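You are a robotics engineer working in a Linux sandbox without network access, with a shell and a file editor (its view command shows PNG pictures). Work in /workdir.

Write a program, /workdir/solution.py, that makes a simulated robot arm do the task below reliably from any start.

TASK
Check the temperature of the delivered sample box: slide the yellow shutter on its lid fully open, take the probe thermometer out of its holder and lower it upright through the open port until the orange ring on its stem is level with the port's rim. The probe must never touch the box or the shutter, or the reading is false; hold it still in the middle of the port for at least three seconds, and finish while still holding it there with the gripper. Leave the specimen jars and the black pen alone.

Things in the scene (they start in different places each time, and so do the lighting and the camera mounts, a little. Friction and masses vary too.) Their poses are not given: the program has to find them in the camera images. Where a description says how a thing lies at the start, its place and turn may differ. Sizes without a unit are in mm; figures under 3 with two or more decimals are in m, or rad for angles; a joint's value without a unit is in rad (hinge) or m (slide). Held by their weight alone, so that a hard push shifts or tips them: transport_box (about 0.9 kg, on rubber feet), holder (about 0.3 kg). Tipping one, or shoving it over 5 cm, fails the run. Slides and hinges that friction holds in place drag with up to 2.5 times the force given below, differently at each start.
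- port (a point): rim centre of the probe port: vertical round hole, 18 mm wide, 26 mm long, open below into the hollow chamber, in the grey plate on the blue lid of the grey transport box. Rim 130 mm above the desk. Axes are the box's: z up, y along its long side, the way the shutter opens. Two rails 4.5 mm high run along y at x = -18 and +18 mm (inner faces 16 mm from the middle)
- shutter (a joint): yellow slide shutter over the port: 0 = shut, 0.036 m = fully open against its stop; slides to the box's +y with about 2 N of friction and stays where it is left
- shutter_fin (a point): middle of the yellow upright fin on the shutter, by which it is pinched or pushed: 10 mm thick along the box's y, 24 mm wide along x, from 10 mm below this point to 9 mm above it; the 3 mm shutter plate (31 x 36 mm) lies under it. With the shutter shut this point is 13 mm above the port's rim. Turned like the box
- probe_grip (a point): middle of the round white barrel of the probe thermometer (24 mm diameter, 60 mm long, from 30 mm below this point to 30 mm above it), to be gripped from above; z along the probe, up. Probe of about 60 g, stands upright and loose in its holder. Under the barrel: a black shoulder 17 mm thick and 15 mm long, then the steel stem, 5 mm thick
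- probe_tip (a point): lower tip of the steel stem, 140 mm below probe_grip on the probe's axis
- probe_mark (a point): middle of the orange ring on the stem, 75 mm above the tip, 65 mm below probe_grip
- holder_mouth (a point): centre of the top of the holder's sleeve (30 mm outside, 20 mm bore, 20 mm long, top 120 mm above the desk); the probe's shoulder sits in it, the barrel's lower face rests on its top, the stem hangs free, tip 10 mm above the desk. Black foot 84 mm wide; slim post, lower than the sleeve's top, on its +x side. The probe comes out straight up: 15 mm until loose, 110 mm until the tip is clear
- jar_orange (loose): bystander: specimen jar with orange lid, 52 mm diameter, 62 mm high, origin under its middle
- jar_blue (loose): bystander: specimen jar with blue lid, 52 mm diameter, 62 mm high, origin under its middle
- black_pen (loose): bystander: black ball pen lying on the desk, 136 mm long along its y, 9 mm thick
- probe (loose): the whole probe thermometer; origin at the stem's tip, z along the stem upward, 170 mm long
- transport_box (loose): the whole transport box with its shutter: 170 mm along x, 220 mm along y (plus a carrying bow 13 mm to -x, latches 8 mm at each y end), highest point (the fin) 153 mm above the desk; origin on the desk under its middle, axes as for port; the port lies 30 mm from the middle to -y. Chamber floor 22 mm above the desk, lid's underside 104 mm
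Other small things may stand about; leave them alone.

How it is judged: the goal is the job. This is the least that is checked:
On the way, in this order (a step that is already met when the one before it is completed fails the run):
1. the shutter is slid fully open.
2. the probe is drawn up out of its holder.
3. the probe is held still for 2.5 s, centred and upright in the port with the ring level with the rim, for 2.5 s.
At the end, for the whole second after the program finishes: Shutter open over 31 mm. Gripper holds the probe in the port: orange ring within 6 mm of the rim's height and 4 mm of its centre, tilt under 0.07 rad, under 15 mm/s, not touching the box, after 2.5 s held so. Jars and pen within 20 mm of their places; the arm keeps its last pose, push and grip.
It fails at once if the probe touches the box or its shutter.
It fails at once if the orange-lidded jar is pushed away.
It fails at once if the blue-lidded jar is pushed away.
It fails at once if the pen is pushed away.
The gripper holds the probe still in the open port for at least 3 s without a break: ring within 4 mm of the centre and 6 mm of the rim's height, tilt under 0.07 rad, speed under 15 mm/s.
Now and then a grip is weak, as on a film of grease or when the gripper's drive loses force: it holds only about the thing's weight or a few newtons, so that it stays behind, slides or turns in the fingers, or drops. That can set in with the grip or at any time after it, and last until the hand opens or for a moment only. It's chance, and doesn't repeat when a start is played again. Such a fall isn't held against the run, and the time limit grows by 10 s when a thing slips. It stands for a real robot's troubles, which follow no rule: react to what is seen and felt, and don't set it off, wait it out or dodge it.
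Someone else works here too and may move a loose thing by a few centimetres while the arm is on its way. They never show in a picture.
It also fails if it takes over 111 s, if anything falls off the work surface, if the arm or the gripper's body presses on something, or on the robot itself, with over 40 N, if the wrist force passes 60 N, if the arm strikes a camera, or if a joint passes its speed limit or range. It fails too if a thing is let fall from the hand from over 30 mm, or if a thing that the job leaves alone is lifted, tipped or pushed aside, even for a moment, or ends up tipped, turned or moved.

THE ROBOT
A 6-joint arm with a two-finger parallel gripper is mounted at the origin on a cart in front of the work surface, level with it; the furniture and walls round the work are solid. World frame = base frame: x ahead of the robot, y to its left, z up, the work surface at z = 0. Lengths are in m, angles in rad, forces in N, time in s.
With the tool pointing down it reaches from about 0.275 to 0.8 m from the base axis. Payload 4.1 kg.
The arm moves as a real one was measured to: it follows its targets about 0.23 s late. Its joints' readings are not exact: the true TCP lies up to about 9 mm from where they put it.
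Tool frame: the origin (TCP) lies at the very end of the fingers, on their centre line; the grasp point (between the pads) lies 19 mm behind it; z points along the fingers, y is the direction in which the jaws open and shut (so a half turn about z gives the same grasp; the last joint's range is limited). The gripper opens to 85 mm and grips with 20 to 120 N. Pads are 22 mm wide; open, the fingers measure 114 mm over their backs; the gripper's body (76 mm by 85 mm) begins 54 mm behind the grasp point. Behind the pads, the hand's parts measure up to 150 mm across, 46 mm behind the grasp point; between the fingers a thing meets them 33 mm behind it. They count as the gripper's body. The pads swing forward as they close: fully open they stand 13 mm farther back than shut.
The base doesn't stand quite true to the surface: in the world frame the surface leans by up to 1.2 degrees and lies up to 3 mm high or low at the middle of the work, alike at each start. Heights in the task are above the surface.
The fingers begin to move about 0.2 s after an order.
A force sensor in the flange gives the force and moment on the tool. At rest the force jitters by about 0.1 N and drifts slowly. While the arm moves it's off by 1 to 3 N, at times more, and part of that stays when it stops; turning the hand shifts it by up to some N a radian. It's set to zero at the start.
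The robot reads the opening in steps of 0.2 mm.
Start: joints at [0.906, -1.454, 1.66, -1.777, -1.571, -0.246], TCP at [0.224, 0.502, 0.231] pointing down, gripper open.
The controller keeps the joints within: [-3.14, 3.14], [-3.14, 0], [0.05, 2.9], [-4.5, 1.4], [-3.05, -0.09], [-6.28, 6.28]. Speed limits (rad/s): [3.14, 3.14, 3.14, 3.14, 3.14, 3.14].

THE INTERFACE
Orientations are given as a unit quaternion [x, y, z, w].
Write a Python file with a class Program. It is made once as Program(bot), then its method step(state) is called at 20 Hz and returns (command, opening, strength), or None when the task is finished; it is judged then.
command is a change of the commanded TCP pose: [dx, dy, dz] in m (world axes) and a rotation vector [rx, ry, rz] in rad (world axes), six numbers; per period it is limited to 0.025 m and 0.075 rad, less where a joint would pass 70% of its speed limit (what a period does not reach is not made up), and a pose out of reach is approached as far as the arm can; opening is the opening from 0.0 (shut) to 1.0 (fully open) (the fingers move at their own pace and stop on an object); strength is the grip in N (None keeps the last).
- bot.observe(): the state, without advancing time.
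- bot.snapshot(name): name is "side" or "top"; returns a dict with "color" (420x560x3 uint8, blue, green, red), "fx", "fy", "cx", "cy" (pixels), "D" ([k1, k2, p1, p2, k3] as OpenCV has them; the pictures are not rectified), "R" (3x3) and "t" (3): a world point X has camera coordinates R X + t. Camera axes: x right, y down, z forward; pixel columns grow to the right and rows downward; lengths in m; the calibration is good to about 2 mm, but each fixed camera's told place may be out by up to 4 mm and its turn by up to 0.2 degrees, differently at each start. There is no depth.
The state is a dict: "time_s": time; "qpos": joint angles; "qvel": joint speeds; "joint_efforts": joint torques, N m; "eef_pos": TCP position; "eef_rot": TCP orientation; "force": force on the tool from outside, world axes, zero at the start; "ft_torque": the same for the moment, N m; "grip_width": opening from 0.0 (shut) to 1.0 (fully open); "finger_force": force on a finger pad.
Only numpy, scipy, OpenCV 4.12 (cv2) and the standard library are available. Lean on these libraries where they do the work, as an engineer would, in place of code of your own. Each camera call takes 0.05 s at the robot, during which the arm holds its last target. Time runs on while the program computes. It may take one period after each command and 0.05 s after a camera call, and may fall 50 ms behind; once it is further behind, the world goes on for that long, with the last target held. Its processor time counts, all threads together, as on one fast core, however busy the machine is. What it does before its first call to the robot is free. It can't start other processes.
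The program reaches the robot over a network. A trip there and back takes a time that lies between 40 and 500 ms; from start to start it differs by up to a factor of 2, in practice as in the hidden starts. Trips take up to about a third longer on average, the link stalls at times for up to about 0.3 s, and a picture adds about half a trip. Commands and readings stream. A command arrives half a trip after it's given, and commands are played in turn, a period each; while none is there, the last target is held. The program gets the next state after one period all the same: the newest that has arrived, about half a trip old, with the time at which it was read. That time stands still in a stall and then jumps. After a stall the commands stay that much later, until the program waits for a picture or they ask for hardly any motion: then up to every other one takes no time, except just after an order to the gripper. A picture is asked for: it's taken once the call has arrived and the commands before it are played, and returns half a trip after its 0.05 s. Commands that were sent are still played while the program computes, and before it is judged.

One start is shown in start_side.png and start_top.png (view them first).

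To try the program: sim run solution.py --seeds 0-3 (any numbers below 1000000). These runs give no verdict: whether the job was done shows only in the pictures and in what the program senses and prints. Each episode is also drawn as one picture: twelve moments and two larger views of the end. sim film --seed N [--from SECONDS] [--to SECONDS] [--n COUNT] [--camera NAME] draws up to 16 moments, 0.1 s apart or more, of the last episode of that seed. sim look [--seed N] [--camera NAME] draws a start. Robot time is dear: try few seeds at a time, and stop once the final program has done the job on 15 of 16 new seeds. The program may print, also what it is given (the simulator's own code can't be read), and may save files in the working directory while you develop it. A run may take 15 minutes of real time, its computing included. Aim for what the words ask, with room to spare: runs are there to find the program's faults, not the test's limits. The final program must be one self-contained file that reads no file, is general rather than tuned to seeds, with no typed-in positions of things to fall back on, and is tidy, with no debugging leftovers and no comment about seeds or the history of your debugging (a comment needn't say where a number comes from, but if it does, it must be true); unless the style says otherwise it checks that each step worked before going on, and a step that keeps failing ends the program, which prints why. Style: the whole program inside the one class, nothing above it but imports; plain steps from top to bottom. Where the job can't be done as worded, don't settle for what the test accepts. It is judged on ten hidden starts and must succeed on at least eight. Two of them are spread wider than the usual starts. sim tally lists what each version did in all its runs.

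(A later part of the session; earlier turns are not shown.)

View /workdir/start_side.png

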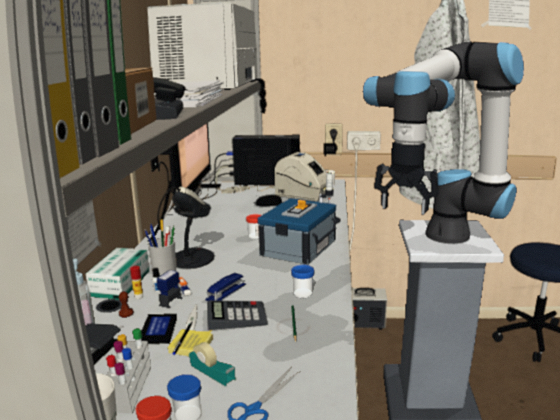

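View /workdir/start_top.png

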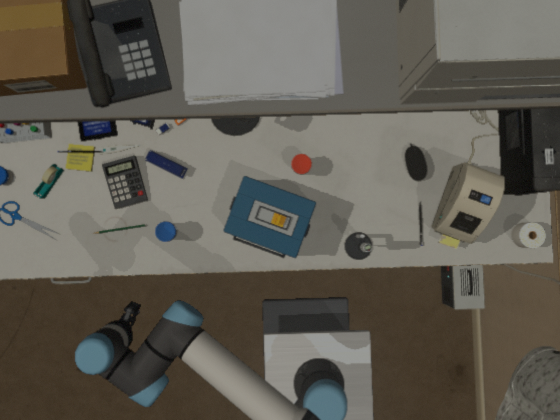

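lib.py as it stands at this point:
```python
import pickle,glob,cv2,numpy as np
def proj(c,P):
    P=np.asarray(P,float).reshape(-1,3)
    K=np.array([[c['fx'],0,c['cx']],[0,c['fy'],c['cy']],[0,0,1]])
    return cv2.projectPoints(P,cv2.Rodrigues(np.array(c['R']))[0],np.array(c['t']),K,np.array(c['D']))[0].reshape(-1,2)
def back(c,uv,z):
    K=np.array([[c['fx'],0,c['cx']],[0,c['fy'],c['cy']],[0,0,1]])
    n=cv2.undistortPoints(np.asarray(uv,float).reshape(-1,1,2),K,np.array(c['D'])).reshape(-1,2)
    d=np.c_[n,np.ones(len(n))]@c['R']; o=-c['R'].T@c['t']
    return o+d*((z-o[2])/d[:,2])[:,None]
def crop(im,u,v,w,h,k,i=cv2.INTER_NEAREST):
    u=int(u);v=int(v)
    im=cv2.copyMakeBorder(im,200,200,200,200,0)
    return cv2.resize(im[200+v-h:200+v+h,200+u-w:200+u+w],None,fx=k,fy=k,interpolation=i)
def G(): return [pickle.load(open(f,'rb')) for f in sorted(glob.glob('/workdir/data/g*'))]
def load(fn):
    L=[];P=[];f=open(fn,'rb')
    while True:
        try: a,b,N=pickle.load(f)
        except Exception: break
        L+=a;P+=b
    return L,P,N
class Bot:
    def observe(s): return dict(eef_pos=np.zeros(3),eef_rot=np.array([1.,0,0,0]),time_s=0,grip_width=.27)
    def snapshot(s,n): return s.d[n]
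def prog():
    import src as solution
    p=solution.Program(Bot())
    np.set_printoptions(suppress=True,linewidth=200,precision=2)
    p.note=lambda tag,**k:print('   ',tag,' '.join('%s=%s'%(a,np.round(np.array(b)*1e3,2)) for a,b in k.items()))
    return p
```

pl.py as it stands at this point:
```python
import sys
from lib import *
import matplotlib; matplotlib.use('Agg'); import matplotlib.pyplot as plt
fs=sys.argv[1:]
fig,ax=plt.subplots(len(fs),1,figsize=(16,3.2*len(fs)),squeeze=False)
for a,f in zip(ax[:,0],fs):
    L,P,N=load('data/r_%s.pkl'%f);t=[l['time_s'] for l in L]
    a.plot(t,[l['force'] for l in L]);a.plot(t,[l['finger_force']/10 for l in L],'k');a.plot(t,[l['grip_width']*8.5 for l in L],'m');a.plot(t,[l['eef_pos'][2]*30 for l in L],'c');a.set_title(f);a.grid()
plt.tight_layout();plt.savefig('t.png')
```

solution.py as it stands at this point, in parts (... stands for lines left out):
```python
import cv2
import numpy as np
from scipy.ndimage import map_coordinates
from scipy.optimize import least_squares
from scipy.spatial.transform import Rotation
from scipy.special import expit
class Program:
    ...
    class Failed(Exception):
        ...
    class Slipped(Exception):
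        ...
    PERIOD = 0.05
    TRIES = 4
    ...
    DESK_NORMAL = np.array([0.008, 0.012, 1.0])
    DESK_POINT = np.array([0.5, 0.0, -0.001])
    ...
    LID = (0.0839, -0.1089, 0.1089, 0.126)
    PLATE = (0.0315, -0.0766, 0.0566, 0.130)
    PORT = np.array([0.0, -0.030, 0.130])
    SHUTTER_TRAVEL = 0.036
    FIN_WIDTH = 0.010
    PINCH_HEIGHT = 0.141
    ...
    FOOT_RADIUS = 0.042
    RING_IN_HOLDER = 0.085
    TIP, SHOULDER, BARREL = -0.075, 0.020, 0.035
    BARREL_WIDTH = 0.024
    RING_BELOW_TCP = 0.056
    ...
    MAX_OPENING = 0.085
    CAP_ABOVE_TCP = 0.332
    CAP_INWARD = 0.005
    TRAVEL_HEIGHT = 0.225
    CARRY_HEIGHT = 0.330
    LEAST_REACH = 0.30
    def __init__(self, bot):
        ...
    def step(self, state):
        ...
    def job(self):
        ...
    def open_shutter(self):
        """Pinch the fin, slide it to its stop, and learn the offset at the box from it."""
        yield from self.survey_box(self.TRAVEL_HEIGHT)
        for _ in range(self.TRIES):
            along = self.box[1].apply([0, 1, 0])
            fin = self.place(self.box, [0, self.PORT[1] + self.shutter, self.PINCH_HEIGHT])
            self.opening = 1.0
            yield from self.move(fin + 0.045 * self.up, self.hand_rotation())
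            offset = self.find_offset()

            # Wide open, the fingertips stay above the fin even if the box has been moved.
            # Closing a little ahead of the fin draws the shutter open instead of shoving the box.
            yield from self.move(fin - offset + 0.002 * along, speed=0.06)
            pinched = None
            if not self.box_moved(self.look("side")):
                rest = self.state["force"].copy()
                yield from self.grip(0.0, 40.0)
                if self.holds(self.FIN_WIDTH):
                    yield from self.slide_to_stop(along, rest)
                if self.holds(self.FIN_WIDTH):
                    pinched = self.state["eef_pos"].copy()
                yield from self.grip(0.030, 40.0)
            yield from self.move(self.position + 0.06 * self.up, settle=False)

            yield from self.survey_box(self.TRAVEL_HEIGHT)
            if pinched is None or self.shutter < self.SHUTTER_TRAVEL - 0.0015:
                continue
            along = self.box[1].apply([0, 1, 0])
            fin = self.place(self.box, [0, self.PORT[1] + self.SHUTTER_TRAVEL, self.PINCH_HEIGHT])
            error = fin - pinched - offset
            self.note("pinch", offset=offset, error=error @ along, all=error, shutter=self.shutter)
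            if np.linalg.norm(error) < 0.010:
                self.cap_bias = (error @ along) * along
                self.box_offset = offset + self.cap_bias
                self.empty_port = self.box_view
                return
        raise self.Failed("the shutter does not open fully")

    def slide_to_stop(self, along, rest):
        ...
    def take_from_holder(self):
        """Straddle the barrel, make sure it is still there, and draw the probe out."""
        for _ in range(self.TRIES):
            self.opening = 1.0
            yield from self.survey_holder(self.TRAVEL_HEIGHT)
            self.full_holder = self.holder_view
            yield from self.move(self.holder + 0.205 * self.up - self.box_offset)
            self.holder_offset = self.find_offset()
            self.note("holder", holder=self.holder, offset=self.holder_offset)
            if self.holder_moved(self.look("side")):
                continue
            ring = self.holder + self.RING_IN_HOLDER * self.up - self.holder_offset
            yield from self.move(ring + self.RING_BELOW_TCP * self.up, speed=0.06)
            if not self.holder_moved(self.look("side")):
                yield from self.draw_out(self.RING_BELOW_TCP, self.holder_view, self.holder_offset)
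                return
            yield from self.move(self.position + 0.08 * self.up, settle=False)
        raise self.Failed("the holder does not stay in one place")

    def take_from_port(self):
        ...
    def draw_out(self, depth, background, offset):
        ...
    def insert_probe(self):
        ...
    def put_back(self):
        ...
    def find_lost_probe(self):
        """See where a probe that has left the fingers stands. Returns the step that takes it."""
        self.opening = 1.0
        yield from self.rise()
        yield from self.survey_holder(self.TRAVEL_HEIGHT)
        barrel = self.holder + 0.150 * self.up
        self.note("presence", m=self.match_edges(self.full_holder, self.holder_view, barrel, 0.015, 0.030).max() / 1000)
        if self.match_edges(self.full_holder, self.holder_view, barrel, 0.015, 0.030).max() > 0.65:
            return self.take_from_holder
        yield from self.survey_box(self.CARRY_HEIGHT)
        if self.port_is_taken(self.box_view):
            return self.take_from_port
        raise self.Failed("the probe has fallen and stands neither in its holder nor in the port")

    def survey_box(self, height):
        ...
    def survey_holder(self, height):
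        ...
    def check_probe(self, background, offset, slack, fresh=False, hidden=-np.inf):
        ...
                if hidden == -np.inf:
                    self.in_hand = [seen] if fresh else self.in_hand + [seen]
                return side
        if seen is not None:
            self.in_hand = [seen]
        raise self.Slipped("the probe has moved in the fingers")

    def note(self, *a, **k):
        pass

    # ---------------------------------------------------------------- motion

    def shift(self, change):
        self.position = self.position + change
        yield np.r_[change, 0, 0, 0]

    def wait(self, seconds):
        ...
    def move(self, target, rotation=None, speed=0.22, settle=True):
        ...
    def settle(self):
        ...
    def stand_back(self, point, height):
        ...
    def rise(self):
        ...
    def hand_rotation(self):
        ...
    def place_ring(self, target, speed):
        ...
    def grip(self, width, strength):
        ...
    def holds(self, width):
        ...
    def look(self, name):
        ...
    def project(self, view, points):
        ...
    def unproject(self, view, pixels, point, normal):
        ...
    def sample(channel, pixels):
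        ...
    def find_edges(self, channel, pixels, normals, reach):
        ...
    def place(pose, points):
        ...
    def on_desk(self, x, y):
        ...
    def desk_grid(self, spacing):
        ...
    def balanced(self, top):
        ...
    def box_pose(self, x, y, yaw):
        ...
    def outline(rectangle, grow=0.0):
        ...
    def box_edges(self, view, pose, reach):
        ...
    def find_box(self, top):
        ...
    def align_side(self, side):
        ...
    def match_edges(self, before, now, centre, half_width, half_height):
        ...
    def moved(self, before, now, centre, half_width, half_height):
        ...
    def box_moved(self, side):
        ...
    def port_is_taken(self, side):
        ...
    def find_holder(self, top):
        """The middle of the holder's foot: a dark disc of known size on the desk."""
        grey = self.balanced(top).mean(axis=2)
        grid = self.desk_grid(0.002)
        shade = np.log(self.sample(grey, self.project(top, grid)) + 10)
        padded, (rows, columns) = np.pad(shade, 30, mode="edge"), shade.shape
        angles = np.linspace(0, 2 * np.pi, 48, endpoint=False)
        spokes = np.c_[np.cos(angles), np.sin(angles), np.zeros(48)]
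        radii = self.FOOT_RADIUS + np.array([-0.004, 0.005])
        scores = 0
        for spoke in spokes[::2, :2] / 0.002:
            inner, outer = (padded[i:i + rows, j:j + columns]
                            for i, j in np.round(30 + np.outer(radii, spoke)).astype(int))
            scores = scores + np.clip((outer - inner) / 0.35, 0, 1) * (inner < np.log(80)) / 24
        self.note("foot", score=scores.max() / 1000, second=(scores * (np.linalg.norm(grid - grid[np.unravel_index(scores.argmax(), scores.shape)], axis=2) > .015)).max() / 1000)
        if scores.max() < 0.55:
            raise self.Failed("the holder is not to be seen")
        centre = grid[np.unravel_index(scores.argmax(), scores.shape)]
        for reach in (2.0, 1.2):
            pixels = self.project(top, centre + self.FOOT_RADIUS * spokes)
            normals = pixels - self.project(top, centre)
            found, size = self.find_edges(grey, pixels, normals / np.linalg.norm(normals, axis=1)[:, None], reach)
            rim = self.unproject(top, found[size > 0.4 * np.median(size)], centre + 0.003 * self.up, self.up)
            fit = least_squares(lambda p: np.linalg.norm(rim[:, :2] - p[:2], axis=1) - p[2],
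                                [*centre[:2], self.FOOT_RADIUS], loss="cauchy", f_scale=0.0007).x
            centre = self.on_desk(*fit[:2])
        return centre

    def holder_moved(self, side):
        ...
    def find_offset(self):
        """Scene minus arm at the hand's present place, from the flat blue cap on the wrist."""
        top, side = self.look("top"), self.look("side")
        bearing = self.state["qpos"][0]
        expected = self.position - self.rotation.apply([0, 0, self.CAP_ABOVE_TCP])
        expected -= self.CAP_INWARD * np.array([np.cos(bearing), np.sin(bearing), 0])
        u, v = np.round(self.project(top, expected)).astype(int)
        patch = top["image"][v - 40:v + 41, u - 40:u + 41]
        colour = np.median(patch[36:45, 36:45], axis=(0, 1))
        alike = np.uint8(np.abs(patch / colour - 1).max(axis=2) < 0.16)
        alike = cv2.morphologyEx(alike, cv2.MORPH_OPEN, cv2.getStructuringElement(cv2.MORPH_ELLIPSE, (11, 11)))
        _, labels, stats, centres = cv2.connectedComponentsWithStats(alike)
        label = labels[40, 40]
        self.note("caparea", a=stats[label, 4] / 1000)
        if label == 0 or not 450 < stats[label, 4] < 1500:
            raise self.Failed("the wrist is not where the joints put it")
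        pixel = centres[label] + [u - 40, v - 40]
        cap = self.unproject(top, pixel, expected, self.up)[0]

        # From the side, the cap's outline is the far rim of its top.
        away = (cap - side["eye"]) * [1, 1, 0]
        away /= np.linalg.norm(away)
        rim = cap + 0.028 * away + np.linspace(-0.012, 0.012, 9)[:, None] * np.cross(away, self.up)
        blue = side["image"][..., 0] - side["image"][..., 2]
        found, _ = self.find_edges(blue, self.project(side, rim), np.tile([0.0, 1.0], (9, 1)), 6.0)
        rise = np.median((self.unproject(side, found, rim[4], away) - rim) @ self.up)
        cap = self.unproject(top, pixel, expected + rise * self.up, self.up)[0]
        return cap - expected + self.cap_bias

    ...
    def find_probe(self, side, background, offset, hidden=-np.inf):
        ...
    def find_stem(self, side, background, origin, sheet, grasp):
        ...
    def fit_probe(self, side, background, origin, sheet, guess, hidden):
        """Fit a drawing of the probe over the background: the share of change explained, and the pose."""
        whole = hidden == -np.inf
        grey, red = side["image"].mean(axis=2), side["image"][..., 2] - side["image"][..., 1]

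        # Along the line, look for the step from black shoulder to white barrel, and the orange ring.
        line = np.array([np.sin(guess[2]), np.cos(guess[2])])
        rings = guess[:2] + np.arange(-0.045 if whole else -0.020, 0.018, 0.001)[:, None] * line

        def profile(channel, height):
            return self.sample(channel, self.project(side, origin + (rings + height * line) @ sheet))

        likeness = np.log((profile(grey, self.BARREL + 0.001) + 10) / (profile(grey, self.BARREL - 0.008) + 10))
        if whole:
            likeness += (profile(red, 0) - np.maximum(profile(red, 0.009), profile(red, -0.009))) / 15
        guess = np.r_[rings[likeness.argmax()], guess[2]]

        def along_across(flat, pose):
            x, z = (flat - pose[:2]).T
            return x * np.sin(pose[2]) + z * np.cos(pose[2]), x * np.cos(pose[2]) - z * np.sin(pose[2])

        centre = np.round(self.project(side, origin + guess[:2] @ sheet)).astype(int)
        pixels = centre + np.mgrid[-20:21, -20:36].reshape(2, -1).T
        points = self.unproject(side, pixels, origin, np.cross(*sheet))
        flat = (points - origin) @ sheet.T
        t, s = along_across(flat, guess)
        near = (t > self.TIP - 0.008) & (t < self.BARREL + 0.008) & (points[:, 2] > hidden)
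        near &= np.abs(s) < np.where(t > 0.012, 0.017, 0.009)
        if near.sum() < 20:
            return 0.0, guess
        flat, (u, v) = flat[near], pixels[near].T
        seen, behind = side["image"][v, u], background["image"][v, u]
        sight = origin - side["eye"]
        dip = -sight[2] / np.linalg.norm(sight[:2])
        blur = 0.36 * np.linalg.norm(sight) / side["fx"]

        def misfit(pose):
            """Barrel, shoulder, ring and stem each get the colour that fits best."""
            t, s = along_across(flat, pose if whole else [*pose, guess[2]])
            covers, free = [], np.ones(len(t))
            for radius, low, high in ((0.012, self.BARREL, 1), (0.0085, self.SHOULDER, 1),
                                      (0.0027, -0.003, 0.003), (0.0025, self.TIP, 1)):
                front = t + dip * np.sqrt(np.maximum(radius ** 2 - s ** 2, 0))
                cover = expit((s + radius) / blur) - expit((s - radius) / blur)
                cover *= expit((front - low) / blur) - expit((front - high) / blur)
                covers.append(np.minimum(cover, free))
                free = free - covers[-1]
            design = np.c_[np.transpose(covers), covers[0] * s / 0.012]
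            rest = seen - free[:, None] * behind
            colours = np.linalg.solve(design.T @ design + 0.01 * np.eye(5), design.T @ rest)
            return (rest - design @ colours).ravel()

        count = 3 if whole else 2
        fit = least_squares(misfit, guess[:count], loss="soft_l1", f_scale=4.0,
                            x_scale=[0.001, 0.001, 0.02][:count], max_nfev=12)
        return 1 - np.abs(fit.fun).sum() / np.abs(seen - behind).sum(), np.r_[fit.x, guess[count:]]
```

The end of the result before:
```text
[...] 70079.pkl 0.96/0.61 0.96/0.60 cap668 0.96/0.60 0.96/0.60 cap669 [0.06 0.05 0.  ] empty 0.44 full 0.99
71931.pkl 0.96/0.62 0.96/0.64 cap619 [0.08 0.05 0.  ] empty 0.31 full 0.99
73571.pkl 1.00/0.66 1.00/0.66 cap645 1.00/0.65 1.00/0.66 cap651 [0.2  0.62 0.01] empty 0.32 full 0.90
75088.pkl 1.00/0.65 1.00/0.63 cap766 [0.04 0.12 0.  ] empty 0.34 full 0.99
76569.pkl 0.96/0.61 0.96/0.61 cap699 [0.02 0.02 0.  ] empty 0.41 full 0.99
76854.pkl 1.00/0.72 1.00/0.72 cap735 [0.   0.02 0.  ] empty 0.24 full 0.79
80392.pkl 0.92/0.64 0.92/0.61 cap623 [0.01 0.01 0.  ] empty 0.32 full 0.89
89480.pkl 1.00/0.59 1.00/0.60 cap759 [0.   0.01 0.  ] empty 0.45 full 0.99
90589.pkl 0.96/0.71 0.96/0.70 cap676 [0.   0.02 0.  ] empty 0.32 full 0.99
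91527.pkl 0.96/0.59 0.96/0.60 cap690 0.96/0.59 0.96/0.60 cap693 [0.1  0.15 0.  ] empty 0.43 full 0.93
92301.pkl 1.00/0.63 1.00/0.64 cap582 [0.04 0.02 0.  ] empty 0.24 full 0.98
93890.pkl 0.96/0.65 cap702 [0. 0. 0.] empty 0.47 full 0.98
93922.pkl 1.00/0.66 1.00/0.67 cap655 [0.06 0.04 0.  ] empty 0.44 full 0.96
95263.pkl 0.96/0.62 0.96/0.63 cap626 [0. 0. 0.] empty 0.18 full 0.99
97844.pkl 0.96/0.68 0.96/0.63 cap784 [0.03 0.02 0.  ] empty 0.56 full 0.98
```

```bash
cd /workdir; sed -i 's/if scores.max() < 0.55:/if scores.max() < 0.76:/; s/0.015, 0.030).max() > 0.65/0.015, 0.030).max() > 0.75/; s/not 450 < stats/not 350 < stats/' src.py
cat > strip.py <<'E'
import re
s=open('src.py').read().replace("    def note(self, *a, **k):\n        pass\n\n","")
s=''.join(l for l in s.splitlines(True) if 'self.note(' not in l)
open('solution.py','w').write(s)
E
python3 strip.py; sed -n 1,345p solution.py; awk 'length>120' solution.py; wc -l solution.py
```

```text
import cv2
import numpy as np
from scipy.ndimage import map_coordinates
from scipy.optimize import least_squares
from scipy.spatial.transform import Rotation
from scipy.special import expit


class Program:
    """Opens the box's shutter and holds the probe thermometer in the port.

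    Arm and cameras disagree by more than the port's clearance, so two frames are kept apart:
    "arm" is what the joints report, "scene" is what the top camera sees, and an offset is
    scene minus arm. The blue wrist cap gives the offset roughly, pinching the fin gives it
    exactly along the jaws, and the side camera measures the held probe across them.
    A pose is a pair (position, Rotation).
    """

    class Failed(Exception):
        """A step that cannot be completed."""

    class Slipped(Exception):
        """The probe has moved in the fingers, or left them."""

    PERIOD = 0.05
    TRIES = 4

    # The desk's lean against the robot's base, measured with the two cameras.
    DESK_NORMAL = np.array([0.008, 0.012, 1.0])
    DESK_POINT = np.array([0.5, 0.0, -0.001])

    # Box frame. Rectangles are (half width, least y, greatest y, height).
    LID = (0.0839, -0.1089, 0.1089, 0.126)
    PLATE = (0.0315, -0.0766, 0.0566, 0.130)
    PORT = np.array([0.0, -0.030, 0.130])
    SHUTTER_TRAVEL = 0.036
    FIN_WIDTH = 0.010
    PINCH_HEIGHT = 0.141

    # Holder frame, and heights along the probe from its ring.
    FOOT_RADIUS = 0.042
    RING_IN_HOLDER = 0.085
    TIP, SHOULDER, BARREL = -0.075, 0.020, 0.035
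    BARREL_WIDTH = 0.024
    RING_BELOW_TCP = 0.056

    # Hand and arm.
    MAX_OPENING = 0.085
    CAP_ABOVE_TCP = 0.332
    CAP_INWARD = 0.005
    TRAVEL_HEIGHT = 0.225
    CARRY_HEIGHT = 0.330
    LEAST_REACH = 0.30

    def __init__(self, bot):
        self.bot = bot
        self.state = bot.observe()
        self.position = np.array(self.state["eef_pos"])
        self.rotation = Rotation.from_quat(self.state["eef_rot"])
        self.opening, self.strength = 1.0, 40.0
        self.up = self.DESK_NORMAL / np.linalg.norm(self.DESK_NORMAL)
        self.lean = Rotation.from_rotvec(np.cross([0, 0, 1], self.up))
        self.moments = []

        # What the job finds out as it goes.
        self.box = self.shutter = self.holder = None
        self.side_shift = np.zeros(2)  # pixels that make the side camera agree with the top one
        self.cap_bias = np.zeros(3)  # what the pinch adds to an offset taken from the wrist cap
        self.box_offset = self.holder_offset = None
        self.box_view = self.holder_view = self.empty_port = self.full_holder = None  # side pictures
        self.in_hand = self.latest = None  # measurements of the held probe, see find_probe

        self.script = self.job()

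    def step(self, state):
        self.state = state
        self.moments.append(state["ft_torque"][:2])
        try:
            return next(self.script), self.opening, self.strength
        except StopIteration:
            return None
        except self.Failed as reason:
            print(f"Stopped: {reason}.")
            return None

    # ---------------------------------------------------------------- the job

    def job(self):
        top = self.look("top")
        self.box, self.shutter = self.find_box(top)
        self.holder = self.find_holder(top)
        self.align_side(self.look("side"))
        yield from self.open_shutter()
        take = self.take_from_holder
        for _ in range(self.TRIES):
            try:
                yield from take()
                yield from self.insert_probe()
                return
            except self.Slipped as reason:
                print(f"Gripping again: {reason}.")
            if self.holds(self.BARREL_WIDTH) and (yield from self.put_back()):
                take = self.take_from_holder
            else:
                take = yield from self.find_lost_probe()
        raise self.Failed("the probe keeps slipping")

    def open_shutter(self):
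        """Pinch the fin, slide it to its stop, and learn the offset at the box from it."""
        yield from self.survey_box(self.TRAVEL_HEIGHT)
        for _ in range(self.TRIES):
            along = self.box[1].apply([0, 1, 0])
            fin = self.place(self.box, [0, self.PORT[1] + self.shutter, self.PINCH_HEIGHT])
            self.opening = 1.0
            yield from self.move(fin + 0.045 * self.up, self.hand_rotation())
            offset = self.find_offset()

            # Wide open, the fingertips stay above the fin even if the box has been moved.
            # Closing a little ahead of the fin draws the shutter open instead of shoving the box.
            yield from self.move(fin - offset + 0.002 * along, speed=0.06)
            pinched = None
            if not self.box_moved(self.look("side")):
                rest = self.state["force"].copy()
                yield from self.grip(0.0, 40.0)
                if self.holds(self.FIN_WIDTH):
                    yield from self.slide_to_stop(along, rest)
                if self.holds(self.FIN_WIDTH):
                    pinched = self.state["eef_pos"].copy()
                yield from self.grip(0.030, 40.0)
            yield from self.move(self.position + 0.06 * self.up, settle=False)

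            yield from self.survey_box(self.TRAVEL_HEIGHT)
            if pinched is None or self.shutter < self.SHUTTER_TRAVEL - 0.0015:
                continue
            along = self.box[1].apply([0, 1, 0])
            fin = self.place(self.box, [0, self.PORT[1] + self.SHUTTER_TRAVEL, self.PINCH_HEIGHT])
            error = fin - pinched - offset
            if np.linalg.norm(error) < 0.010:
                self.cap_bias = (error @ along) * along
                self.box_offset = offset + self.cap_bias
                self.empty_port = self.box_view
                return
        raise self.Failed("the shutter does not open fully")

    def slide_to_stop(self, along, rest):
        """Slide the pinched fin until the stop resists, bearing down so that the box stays put."""
        left = self.SHUTTER_TRAVEL - self.shutter - 0.002
        yield from self.move(self.position - 0.0008 * self.up, settle=False)
        yield from self.move(self.position + max(left - 0.004, 0) * along, speed=0.02, settle=False)
        for _ in range(70):
            if (rest - self.state["force"]) @ along > 7.5:
                break
            yield from self.shift(0.003 * self.PERIOD * along)
        # Give way to the load, so that the hand ends up where the fin really is.
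        for _ in range(30):
            load = np.clip(self.state["force"] - rest, -20, 20)
            yield from self.shift(7e-5 * self.PERIOD * load)

    def take_from_holder(self):
        """Straddle the barrel, make sure it is still there, and draw the probe out."""
        for _ in range(self.TRIES):
            self.opening = 1.0
            yield from self.survey_holder(self.TRAVEL_HEIGHT)
            self.full_holder = self.holder_view
            yield from self.move(self.holder + 0.205 * self.up - self.box_offset)
            self.holder_offset = self.find_offset()
            if self.holder_moved(self.look("side")):
                continue
            ring = self.holder + self.RING_IN_HOLDER * self.up - self.holder_offset
            yield from self.move(ring + self.RING_BELOW_TCP * self.up, speed=0.06)
            if not self.holder_moved(self.look("side")):
                yield from self.draw_out(self.RING_BELOW_TCP, self.holder_view, self.holder_offset)
                return
            yield from self.move(self.position + 0.08 * self.up, settle=False)
        raise self.Failed("the holder does not stay in one place")

    def take_from_port(self):
        """Draw out a probe that has dropped into the port, keeping the fingers above the fin."""
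        depth = self.RING_BELOW_TCP + 0.009
        ring = self.place(self.box, self.PORT) - self.BARREL * self.up - self.box_offset
        self.opening = 1.0
        yield from self.move(ring + 0.130 * self.up, self.hand_rotation())
        yield from self.move(ring + depth * self.up, speed=0.06)
        yield from self.draw_out(depth, self.empty_port, self.box_offset)

    def draw_out(self, depth, background, offset):
        """Close on the barrel, with the ring a depth below the TCP, and lift the probe clear."""
        self.in_hand = [np.array([0, 0, depth, 0.0])]
        for _ in range(self.TRIES):
            yield from self.grip(0.0, 80.0)
            if not self.holds(self.BARREL_WIDTH) or self.state["finger_force"] > 50:
                break
            print("Closing again: the fingers have lost force.")
            yield from self.grip(0.060, 80.0)
        else:
            raise self.Failed("the fingers keep losing force")
        yield from self.move(self.position + 0.02 * self.up, speed=0.04, settle=False)
        yield from self.move(self.position + (self.CARRY_HEIGHT - self.position[2]) * self.up, speed=0.12)
        self.check_probe(background, offset, slack=0.008, fresh=True)

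    def insert_probe(self):
        """Lower the probe into the port in stages, measuring it at each, and hold it there."""
        for _ in range(self.TRIES):
            yield from self.survey_box(self.CARRY_HEIGHT)
            if self.shutter < self.SHUTTER_TRAVEL - 0.003:
                raise self.Failed("the shutter is no longer open")
            self.empty_port = self.box_view
            port = self.place(self.box, self.PORT)
            for height, speed in ((0.140, 0.15), (0.110, 0.05), (0.088, 0.04)):
                yield from self.place_ring(port + height * self.up - self.box_offset, speed)
                first = height == 0.140
                side = self.check_probe(self.box_view, self.box_offset, 0.007 if first else 0.004, fresh=first)
                if self.box_moved(side):
                    yield from self.rise()
                    break
            else:
                break
        else:
            raise self.Failed("the box does not stay in one place")

        # From here on the fin hides whatever is near the rim.
        hidden = port[2] + 0.015
        self.moments = []
        for height in (0.030, 0.0):
            yield from self.place_ring(port + height * self.up - self.box_offset, 0.04)
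            self.check_probe(self.box_view, self.box_offset, 0.004, hidden=hidden)
        start = self.state["time_s"]
        while self.state["time_s"] < start + 3.5:
            yield from self.wait(0.1)
            self.check_probe(self.box_view, self.box_offset, 0.004, hidden=hidden)

        moment = np.ptp(self.moments, axis=0).max()
        if moment > 0.25:
            raise self.Failed("the wrist felt the probe touch the box, so the reading is false")
        error = 1000 * (self.place((self.position + self.box_offset, self.rotation), self.latest[:3]) - port)
        print(f"Done: the ring is seen {np.hypot(*error[:2]):.1f} mm from the port's centre and "
              f"{error[2]:+.1f} mm from its rim; the wrist moment stayed within {moment:.2f} N m.")

    def put_back(self):
        """Stand a slipped probe in its holder again and let go. False if it is lost on the way."""
        yield from self.rise()
        yield from self.survey_holder(self.CARRY_HEIGHT)
        seat = self.holder + self.RING_IN_HOLDER * self.up - self.holder_offset
        for height in (0.165, 0.125):
            yield from self.place_ring(seat + height * self.up, 0.12)
            seen = self.find_probe(self.look("side"), self.holder_view, self.holder_offset)
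            if seen is not None:
                self.in_hand = [seen]
        if not self.holds(self.BARREL_WIDTH):
            return False
        yield from self.place_ring(seat + 0.115 * self.up, 0.05)
        yield from self.place_ring(seat + 0.018 * self.up, 0.06)
        yield from self.grip(0.034, 40.0)
        self.opening = 1.0
        yield from self.wait(0.5)
        yield from self.move(self.position + 0.07 * self.up, settle=False)
        return True

    def find_lost_probe(self):
        """See where a probe that has left the fingers stands. Returns the step that takes it."""
        self.opening = 1.0
        yield from self.rise()
        yield from self.survey_holder(self.TRAVEL_HEIGHT)
        barrel = self.holder + 0.150 * self.up
        if self.match_edges(self.full_holder, self.holder_view, barrel, 0.015, 0.030).max() > 0.75:
            return self.take_from_holder
        yield from self.survey_box(self.CARRY_HEIGHT)
        if self.port_is_taken(self.box_view):
            return self.take_from_port
        raise self.Failed("the probe has fallen and stands neither in its holder nor in the port")

    def survey_box(self, height):
        """Locate the box from a place where the hand does not hide it."""
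        yield from self.stand_back(self.place(self.box, self.PORT), height)
        self.box, self.shutter = self.find_box(self.look("top"))
        self.box_view = self.look("side")

    def survey_holder(self, height):
        """Locate the holder from a place where the hand does not hide it."""
        yield from self.stand_back(self.holder, height)
        self.holder = self.find_holder(self.look("top"))
        self.holder_view = self.look("side")

    def check_probe(self, background, offset, slack, fresh=False, hidden=-np.inf):
        """Make sure the probe is where it was in the hand. Returns the side picture.

        The measurement joins the earlier ones in self.in_hand, or replaces them if fresh.
        """
        for _ in range(2):
            side = self.look("side")
            if not self.holds(self.BARREL_WIDTH):
                raise self.Slipped("the probe is not in the fingers")
            seen = self.find_probe(side, background, offset, hidden)
            if seen is None:
                continue
            self.latest = seen
            change = np.abs(seen - np.mean(self.in_hand, axis=0))
            if change[:3].max() < slack and change[3] < 12 * slack:
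                if hidden == -np.inf:
                    self.in_hand = [seen] if fresh else self.in_hand + [seen]
                return side
        if seen is not None:
            self.in_hand = [seen]
        raise self.Slipped("the probe has moved in the fingers")

    # ---------------------------------------------------------------- motion

    def shift(self, change):
        self.position = self.position + change
        yield np.r_[change, 0, 0, 0]

    def wait(self, seconds):
        for _ in range(round(seconds / self.PERIOD)):
            yield np.zeros(6)

    def move(self, target, rotation=None, speed=0.22, settle=True):
        """Move smoothly along a line, keeping out of the circle that the arm cannot reach."""
        start, first = self.position, self.rotation
        turn = np.zeros(3) if rotation is None else (rotation * first.inv()).as_rotvec()
        distance = np.linalg.norm(target - start)
        seconds = max(distance / speed, 2.0 * np.sqrt(distance), np.linalg.norm(turn) / 0.7, 0.2)
        for u in np.linspace(0, 1, int(seconds / self.PERIOD) + 2)[1:]:
            share = u * u * (3 - 2 * u)
            position = start + share * (target - start)
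            position[:2] *= max(1.0, self.LEAST_REACH / np.linalg.norm(position[:2]))
            turned = Rotation.from_rotvec(share * turn) * first
            command = np.r_[position - self.position, (turned * self.rotation.inv()).as_rotvec()]
            self.position, self.rotation = position, turned
            yield command
        if settle:
            yield from self.settle()

    def settle(self):
        for _ in range(60):
            lag = (Rotation.from_quat(self.state["eef_rot"]) * self.rotation.inv()).magnitude()
            if np.linalg.norm(self.state["eef_pos"] - self.position) < 0.0004 and lag < 0.002:
                return
            yield np.zeros(6)
        if np.linalg.norm(self.state["eef_pos"] - self.position) > 0.002:
            raise self.Failed("the arm does not reach its target")

    def stand_back(self, point, height):
        """Wait on the robot's side of a point, where both cameras see past the hand."""
        yield from self.move(np.array([point[0] - 0.10, point[1], height]), self.hand_rotation())

707 solution.py
```

```bash
cd /workdir; cat > edit4.py <<'E'
s=open('src.py').read()
def between(a,b,new):
    global s
    i=s.index(a);j=s.index(b,i) if b else len(s);s=s[:i]+new+s[j:]
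def rep(a,b):
    global s
    assert s.count(a)==1,a;s=s.replace(a,b)
between("    def insert_probe(self):","        moment = np.ptp",'''    def aim_probe(self):
        """Bring the tip to just above the port in stages, measuring probe and box at each."""
        for _ in range(self.TRIES):
            yield from self.survey_box(self.CARRY_HEIGHT)
            if self.shutter < self.SHUTTER_TRAVEL - 0.003:
                raise self.Failed("the shutter is no longer open")
            self.empty_port = self.box_view
            port = self.place(self.box, self.PORT) - self.box_offset
            yield from self.place_ring(port + 0.140 * self.up, 0.15)
            side = self.check_probe(self.box_view, self.box_offset, slack=0.007, fresh=True)
            for height in (0.110, 0.088):
                if not self.box_moved(side):
                    yield from self.place_ring(port + height * self.up, 0.05)
                    side = self.check_probe(self.box_view, self.box_offset, slack=0.004)
            if not self.box_moved(side):
                return
            yield from self.rise()
        raise self.Failed("the box does not stay in one place")

    def lower_and_hold(self):
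        """Lower the ring to the rim and hold it there, watching for a slip or a touch."""
        port = self.place(self.box, self.PORT)
        hidden = port[2] + 0.015  # the fin hides what is lower from the side camera
        self.moments = []
        for height in (0.030, 0.0):
            yield from self.place_ring(port + height * self.up - self.box_offset, 0.04)
            self.check_probe(self.box_view, self.box_offset, slack=0.004, hidden=hidden)
        start = self.state["time_s"]
        while self.state["time_s"] < start + self.HOLD_TIME:
            yield from self.wait(0.1)
            self.check_probe(self.box_view, self.box_offset, slack=0.004, hidden=hidden)

''')
rep("                yield from self.insert_probe()\n","                yield from self.aim_probe()\n                yield from self.lower_and_hold()\n")
rep("    TRIES = 4\n","    TRIES = 4\n    HOLD_TIME = 3.5\n")
rep("# Wide open, the fingertips stay above the fin even if the box has been moved.","# Wide open, the fingers miss the fin even if the box has been moved meanwhile.")
rep("    CAP_INWARD = 0.005\n","    CAP_INWARD = 0.005  # the cap is seen this much nearer the base than the fingers\n")
rep("change[3] < 12 * slack","change[3] * -self.TIP < slack")
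rep('''        The measurement joins''','''        Neither the ring may have shifted, nor the tip swung about it, by more than slack.
        The measurement joins''')
rep('''        """Make sure the probe is where it was in the hand. Returns the side picture.

        Neither the ring may have shifted, nor the tip swung about it, by more than slack.
''','''        """Make sure the probe is where it was in the hand. Returns the side picture.

        The ring may have shifted, and the tip swung about it, by no more than slack.
''')
open('src.py','w').write(s)
E
python3 edit4.py; python3 strip.py; sim run solution.py --seeds 100-107 > logf1.txt 2>&1; grep -v drawn logf1.txt
```

```text
seed 100: ran (52.65 s, 0.22 s of it while the program computed)
  peaks (forces smoothed over 0.04 s; joint_speed as a share of its limit): {'wrist_N': 16.01, 'joint_speed': 0.23}
  printed:
    Done: the ring is seen 0.2 mm from the port's centre and +0.5 mm from its rim; the wrist moment stayed within 0.03 N m.
seed 101: ran (52.73 s, 0.28 s of it while the program computed)
  peaks (forces smoothed over 0.04 s; joint_speed as a share of its limit): {'wrist_N': 12.9, 'joint_speed': 0.27}
  printed:
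    Done: the ring is seen 0.0 mm from the port's centre and +0.0 mm from its rim; the wrist moment stayed within 0.06 N m.
seed 102: ran (56.93 s, 0.17 s of it while the program computed)
  peaks (forces smoothed over 0.04 s; joint_speed as a share of its limit): {'wrist_N': 14.73, 'joint_speed': 0.24}; upsets: ['transport_box was moved 26 mm at 4.8 s']
  printed:
    Done: the ring is seen 0.9 mm from the port's centre and +0.5 mm from its rim; the wrist moment stayed within 0.03 N m.
seed 103: ran (50.78 s, 0.34 s of it while the program computed)
  peaks (forces smoothed over 0.04 s; joint_speed as a share of its limit): {'wrist_N': 11.28, 'joint_speed': 0.3}; upsets: ['transport_box was moved 18 mm at 3.8 s']
  printed:
    Done: the ring is seen 0.0 mm from the port's centre and -0.0 mm from its rim; the wrist moment stayed within 0.07 N m.
seed 104: ran (51.38 s, 0.28 s of it while the program computed)
  peaks (forces smoothed over 0.04 s; joint_speed as a share of its limit): {'wrist_N': 17.17, 'joint_speed': 0.22}
  printed:
    Done: the ring is seen 0.7 mm from the port's centre and +0.3 mm from its rim; the wrist moment stayed within 0.03 N m.
seed 105: ran (54.09 s, 0.38 s of it while the program computed)
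  peaks (forces smoothed over 0.04 s; joint_speed as a share of its limit): {'wrist_N': 14.48, 'joint_speed': 0.27}; upsets: ['transport_box was moved 29 mm at 4.7 s']
  printed:
    Done: the ring is seen 0.0 mm from the port's centre and -0.0 mm from its rim; the wrist moment stayed within 0.08 N m.
seed 106: ran (51.98 s, 0.31 s of it while the program computed)
  peaks (forces smoothed over 0.04 s; joint_speed as a share of its limit): {'wrist_N': 13.17, 'joint_speed': 0.26}
  printed:
    Done: the ring is seen 0.0 mm from the port's centre and -0.4 mm from its rim; the wrist moment stayed within 0.05 N m.
seed 107: ran (54.33 s, 0.28 s of it while the program computed)
  peaks (forces smoothed over 0.04 s; joint_speed as a share of its limit): {'wrist_N': 17.46, 'joint_speed': 0.25}
  printed:
    Done: the ring is seen 0.7 mm from the port's centre and -0.5 mm from its rim; the wrist moment stayed within 0.07 N m.
8 run
```

```bash
cd /workdir; cat > edit5.py <<'E'
s=open('src.py').read()
def rep(a,b):
    global s
    assert s.count(a)==1,a;s=s.replace(a,b)
i=s.index("        count = 3 if whole else 2")
s=s[:i]+'''        steps = np.diag([0.001, 0.001, 0.02])[:3 if whole else 2]
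        fit = least_squares(lambda x: misfit(guess + x @ steps), np.zeros(len(steps)),
                            loss="soft_l1", f_scale=4.0, max_nfev=12)
        return 1 - np.abs(fit.fun).sum() / np.abs(seen - behind).sum(), guess + fit.x @ steps
'''
rep("along_across(flat, pose if whole else [*pose, guess[2]])","along_across(flat, pose)")
open('src.py','w').write(s)
E
python3 edit5.py; python3 strip.py
cat > t6.py <<'E'
from lib import *
from scipy.spatial.transform import Rotation as Ro
p=prog();rec=[]
p.note=lambda tag,**k:rec.append(k)
def V(d):
    p.bot.d={d['v']['name']:d['v']};p.side_shift=d['shift'];return p.look(d['v']['name'])
for f in ('66836','89480','61842','71931','97844','90589','95263','75088'):
    L,P,N=load('data/r_%s.pkl'%f)
    k=[k for n,t,k in N if t=='pinch'][-1];nb,_,b=[x for x in N if x[1]=='box'][-1];off=k['offset']+k['error']*np.array([-np.sin(b['yaw']),np.cos(b['yaw']),0])
    pr=[(n,k['seen']) for n,t,k in N if t=='probe' and n>nb];p.in_hand=[np.mean([s for n,s in pr[:3]],0)];out=[]
    for j in (0,2,3,4,6):
        n=pr[j][0];d=P[n-1];p.position=d['pos'];p.rotation=Ro.from_quat(d['rot'])
        s=p.find_probe(V(d),V(P[nb-1]),off,b['pos'][2]+.145 if j>2 else -np.inf);out.append('(%.1f %.1f %.0f q%.0f)'%(*((s-p.in_hand[0])[[0,2,3]]*1e3),max(rec[-1]['q'])*1e3))
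    # would a 6 mm slide or a 5 mm swing during the hold be seen?
    for dlt in ([0,0,.006,0],[.005,0,0,0]):
        keep=p.in_hand;p.in_hand=[keep[0]-dlt];s=p.find_probe(V(d),V(P[nb-1]),off,b['pos'][2]+.145);out.append(str(None if s is None else ((s-p.in_hand[0])[[0,2]]*1e3).round(1)));p.in_hand=keep
    print(f,*out)
E
python3 t6.py
```

```text
66836 (-1.0 -0.4 7 q83) (0.8 0.0 -6 q80) (1.0 0.1 -0 q75) (1.4 -0.4 -0 q77) (1.4 -0.4 -0 q78) [1.4 5.6] [ 5.1 -0.4]
89480 (-0.6 0.3 -5 q63) (0.6 -0.1 9 q72) (0.6 0.2 -0 q71) (1.4 -0.4 -0 q82) (1.4 -0.3 -0 q82) [1.4 5.7] [ 6.4 -0.4]
61842 (0.4 -0.1 -5 q76) (-0.4 -0.2 -4 q66) (-0.1 0.1 -0 q70) (-0.0 0.9 -0 q72) (0.0 1.1 -0 q74) [0.  7.1] [5.  1.1]
71931 (-0.4 0.2 -8 q76) (0.3 -0.4 13 q69) (0.0 -0.2 -0 q76) (-0.3 0.1 -0 q79) (-0.2 0.3 -0 q78) [-0.2  6.4] [4.7 0.3]
97844 (-0.2 0.2 8 q76) (0.2 -0.7 3 q78) (0.4 0.7 -0 q78) (0.6 0.9 -0 q74) (0.4 0.7 -0 q74) [0.5 6.7] [5.5 0.7]
90589 (0.1 -0.2 4 q78) (0.3 0.3 -0 q72) (0.4 -0.2 -0 q76) (0.4 -0.5 -0 q77) (0.4 -0.4 -0 q77) [0.4 5.6] [ 5.4 -0.6]
95263 (-0.3 0.2 -18 q70) (0.3 -0.7 17 q74) (0.6 -0.4 -0 q72) (0.3 0.8 -0 q73) (0.2 0.7 -0 q71) [0.2 6.7] [5.2 0.7]
75088 (-0.2 0.2 -9 q79) (0.3 -0.3 8 q77) (0.7 0.5 -0 q69) (0.0 -0.2 -0 q81) (-0.3 0.0 -0 q81) [-0.3  6.1] [5.3 0.2]
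```

```bash
cd /workdir; python3 - <<'E'
s=open('src.py').read()
s=s.replace("change[3] * -self.TIP < slack","change[3] < 0.1").replace("The ring may have shifted, and the tip swung about it, by no more than slack.","The ring may have shifted by no more than slack.")
open('src.py','w').write(s)
E
python3 strip.py; sim run solution.py --seeds 200-207 > logf2.txt 2>&1; grep -vE "drawn|printed" logf2.txt | sed 's/(forces smoothed.*limit)//'
```

```text
seed 200: ran (53.59 s, 0.37 s of it while the program computed)
  peaks : {'wrist_N': 15.56, 'joint_speed': 0.24}
    Closing again: the fingers have lost force.
    Done: the ring is seen 0.8 mm from the port's centre and -0.9 mm from its rim; the wrist moment stayed within 0.04 N m.
seed 201: ran (46.96 s, 0.27 s of it while the program computed)
  peaks : {'wrist_N': 19.51, 'joint_speed': 0.26}
    Done: the ring is seen 1.0 mm from the port's centre and -0.2 mm from its rim; the wrist moment stayed within 0.05 N m.
seed 202: ran (46.63 s, 0.33 s of it while the program computed)
  peaks : {'wrist_N': 15.39, 'joint_speed': 0.22}
    Done: the ring is seen 0.4 mm from the port's centre and -0.3 mm from its rim; the wrist moment stayed within 0.04 N m.
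seed 203: ran (60.96 s, 0.43 s of it while the program computed)
  peaks : {'wrist_N': 17.72, 'joint_speed': 0.22}; upsets: ['transport_box was moved 23 mm at 8.3 s']
    Done: the ring is seen 0.9 mm from the port's centre and +0.6 mm from its rim; the wrist moment stayed within 0.06 N m.
seed 204: ran (51.64 s, 0.34 s of it while the program computed)
  peaks : {'wrist_N': 16.74, 'joint_speed': 0.25}
    Done: the ring is seen 0.3 mm from the port's centre and -0.4 mm from its rim; the wrist moment stayed within 0.06 N m.
seed 205: ran (58.73 s, 0.33 s of it while the program computed)
  peaks : {'wrist_N': 18.71, 'joint_speed': 0.27}; upsets: ['transport_box was moved 21 mm at 5.2 s']
    Closing again: the fingers have lost force.
    Done: the ring is seen 0.8 mm from the port's centre and -0.5 mm from its rim; the wrist moment stayed within 0.04 N m.
seed 206: ran (52.93 s, 0.24 s of it while the program computed)
  peaks : {'wrist_N': 18.54, 'joint_speed': 0.26}; upsets: ['transport_box was moved 22 mm at 6.9 s']
    Done: the ring is seen 1.2 mm from the port's centre and -1.0 mm from its rim; the wrist moment stayed within 0.07 N m.
seed 207: ran (50.22 s, 0.37 s of it while the program computed)
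  peaks : {'wrist_N': 13.06, 'joint_speed': 0.24}; upsets: ['transport_box was moved 16 mm at 2.8 s']
    Done: the ring is seen 0.7 mm from the port's centre and +0.3 mm from its rim; the wrist moment stayed within 0.04 N m.
8 run
```

```bash
cd /workdir; sim run solution.py --seeds 208-215 > logf3.txt 2>&1; grep -vE "printed" logf3.txt | sed 's/(forces smoothed.*limit)//'; sim tally
```

```text
seed 208: ran (49.32 s, 0.33 s of it while the program computed)
  peaks : {'wrist_N': 15.15, 'joint_speed': 0.2}
    Done: the ring is seen 0.8 mm from the port's centre and -0.9 mm from its rim; the wrist moment stayed within 0.03 N m.
seed 209: ran (56.93 s, 0.18 s of it while the program computed)
  peaks : {'wrist_N': 17.08, 'joint_speed': 0.31}
    Done: the ring is seen 0.8 mm from the port's centre and -0.8 mm from its rim; the wrist moment stayed within 0.06 N m.
seed 210: ran (58.85 s, 0.38 s of it while the program computed)
  peaks : {'wrist_N': 14.1, 'joint_speed': 0.28}; upsets: ['transport_box was moved 23 mm at 6.3 s']
    Done: the ring is seen 0.9 mm from the port's centre and -0.6 mm from its rim; the wrist moment stayed within 0.04 N m.
seed 211: ran (61.72 s, 0.36 s of it while the program computed)
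  peaks : {'wrist_N': 13.54, 'joint_speed': 0.22}; upsets: ['transport_box was moved 22 mm at 4.9 s']
    Closing again: the fingers have lost force.
    Closing again: the fingers have lost force.
    Done: the ring is seen 0.6 mm from the port's centre and -0.3 mm from its rim; the wrist moment stayed within 0.04 N m.
seed 212: ran (50.4 s, 0.17 s of it while the program computed)
  peaks : {'wrist_N': 13.73, 'joint_speed': 0.28}
    Done: the ring is seen 0.8 mm from the port's centre and +0.5 mm from its rim; the wrist moment stayed within 0.04 N m.
seed 213: ran (53.6 s, 0.14 s of it while the program computed)
  peaks : {'wrist_N': 16.14, 'joint_speed': 0.29}
    Done: the ring is seen 0.1 mm from the port's centre and -0.6 mm from its rim; the wrist moment stayed within 0.03 N m.
seed 214: ran (58.21 s, 0.29 s of it while the program computed)
  peaks : {'wrist_N': 17.06, 'joint_speed': 0.23}; upsets: ['transport_box was moved 24 mm at 5.0 s']
    Done: the ring is seen 0.2 mm from the port's centre and -0.1 mm from its rim; the wrist moment stayed within 0.04 N m.
seed 215: ran (47.81 s, 0.32 s of it while the program computed)
  peaks : {'wrist_N': 14.12, 'joint_speed': 0.23}; upsets: ['transport_box was moved 25 mm at 3.1 s']
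    Done: the ring is seen 0.6 mm from the port's centre and +0.5 mm from its rim; the wrist moment stayed within 0.02 N m.
seed 208 drawn, picture: /workdir/pics/film_63_208.png
seed 209 drawn, picture: /workdir/pics/film_63_209.png
seed 210 drawn, picture: /workdir/pics/film_63_210.png
seed 211 drawn, picture: /workdir/pics/film_63_211.png
seed 212 drawn, picture: /workdir/pics/film_63_212.png
seed 213 drawn, picture: /workdir/pics/film_63_213.png
seed 214 drawn, picture: /workdir/pics/film_63_214.png
seed 215 drawn, picture: /workdir/pics/film_63_215.png
8 run
versions 1-1: 12 runs
version 2, ex1.py: 2 runs, on seeds 3-4; peak wrist force 60 N, highest fall 0 mm, largest shift of a thing to be left alone 0 mm
version 3, dev.py: 4 runs, on seeds 2-5; peak wrist force 15 N, highest fall 0 mm, largest shift of a thing to be left alone 0 mm
version 4, dev.py: 4 runs, on seeds 2,6-8; peak wrist force 14 N, highest fall 0 mm, largest shift of a thing to be left alone 0 mm
version 5, dev.py: 4 runs, on seeds 3,9-11; peak wrist force 14 N, highest fall 0 mm, largest shift of a thing to be left alone 0 mm
version 6, dev_behind.py: 1 runs, on seeds 12; peak wrist force 17 N, highest fall 0 mm, largest shift of a thing to be left alone 0 mm
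version 7, dev_slid.py: 1 runs, on seeds 13; peak wrist force 17 N, highest fall 10 mm, largest shift of a thing to be left alone 0 mm
version 8, dev_port.py: 1 runs, on seeds 14; peak wrist force 12 N, highest fall 0 mm, largest shift of a thing to be left alone 0 mm
version 9, dev_hold.py: 1 runs, on seeds 15; peak wrist force 15 N, highest fall 8 mm, largest shift of a thing to be left alone 0 mm
version 10, dev_port.py: 1 runs, on seeds 14; peak wrist force 12 N, highest fall 36 mm, largest shift of a thing to be left alone 0 mm
version 11, dev.py: 8 runs, on seeds 16-23; peak wrist force 18 N, highest fall 0 mm, largest shift of a thing to be left alone 0 mm
version 12, solution.py: 8 runs, on seeds 100-107; peak wrist force 18 N, highest fall 0 mm, largest shift of a thing to be left alone 0 mm
version 13, solution.py as it stands: 16 runs, on seeds 200-215; peak wrist force 20 N, highest fall 0 mm, largest shift of a thing to be left alone 0 mm
```

View /workdir/pics/film_63_211.png

```bash
cd /workdir; grep -nE "note|seed|open\(|pickle" solution.py; grep -nE "^[a-zA-Z]" solution.py; awk 'length>120' solution.py; mkdir -p dev_files; mv dev*.py x_*.py edit*.py t[0-9].py ex1.py grab.py geo*.py lib.py v.py pl.py chk.py show.py mkdev.py strip.py src.py log*.txt s.png t.png data dev_files/; ls
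```

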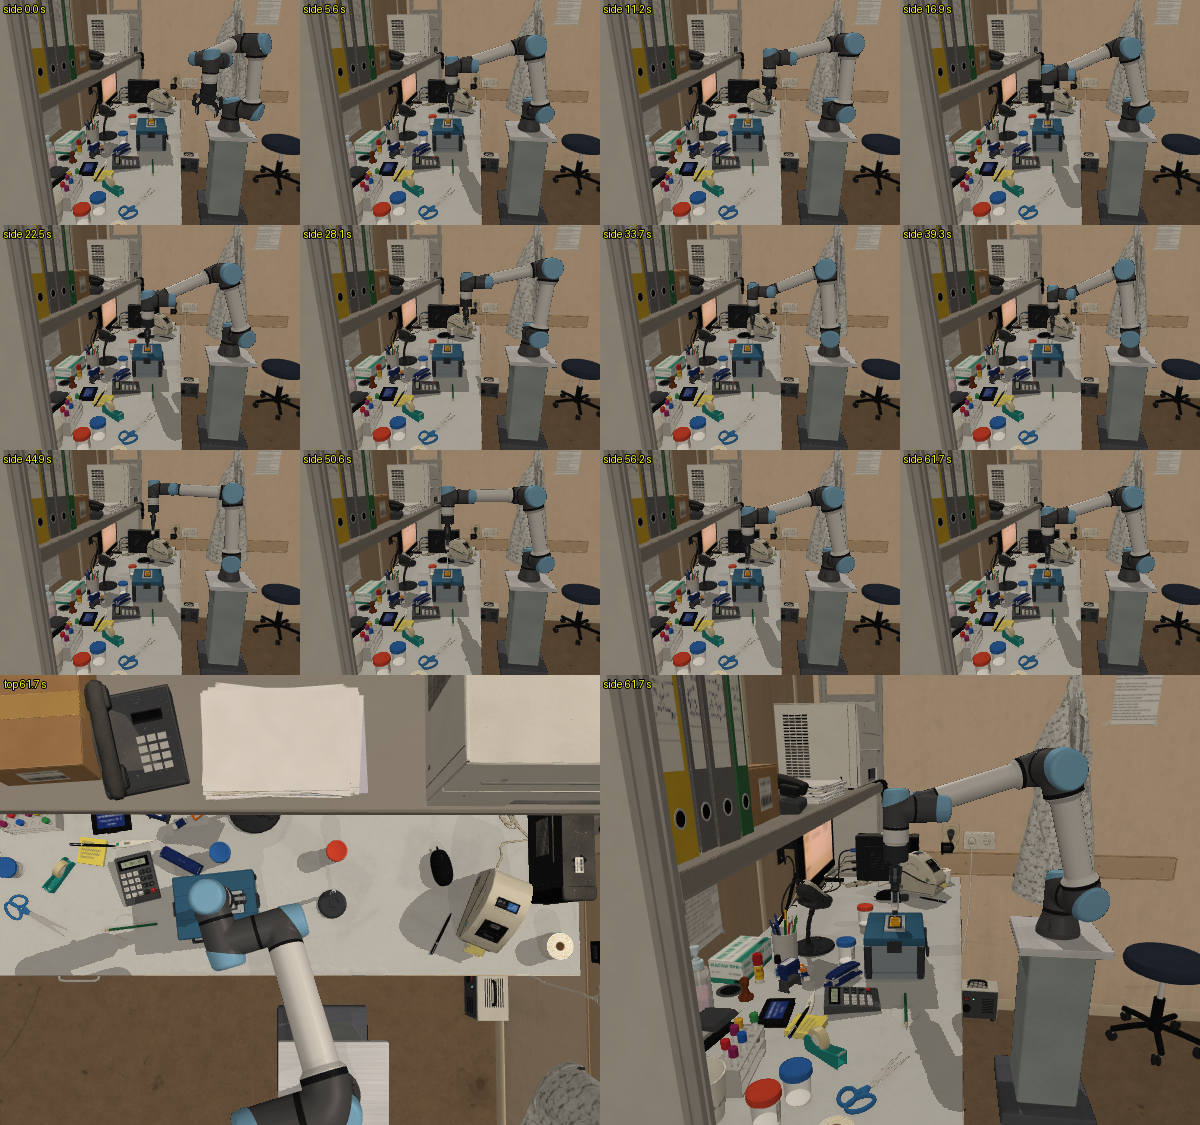

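```text
1:import cv2
2:import numpy as np
3:from scipy.ndimage import map_coordinates
4:from scipy.optimize import least_squares
5:from scipy.spatial.transform import Rotation
6:from scipy.special import expit
9:class Program:
dev_files
pics
solution.py
start_side.png
start_top.png
```

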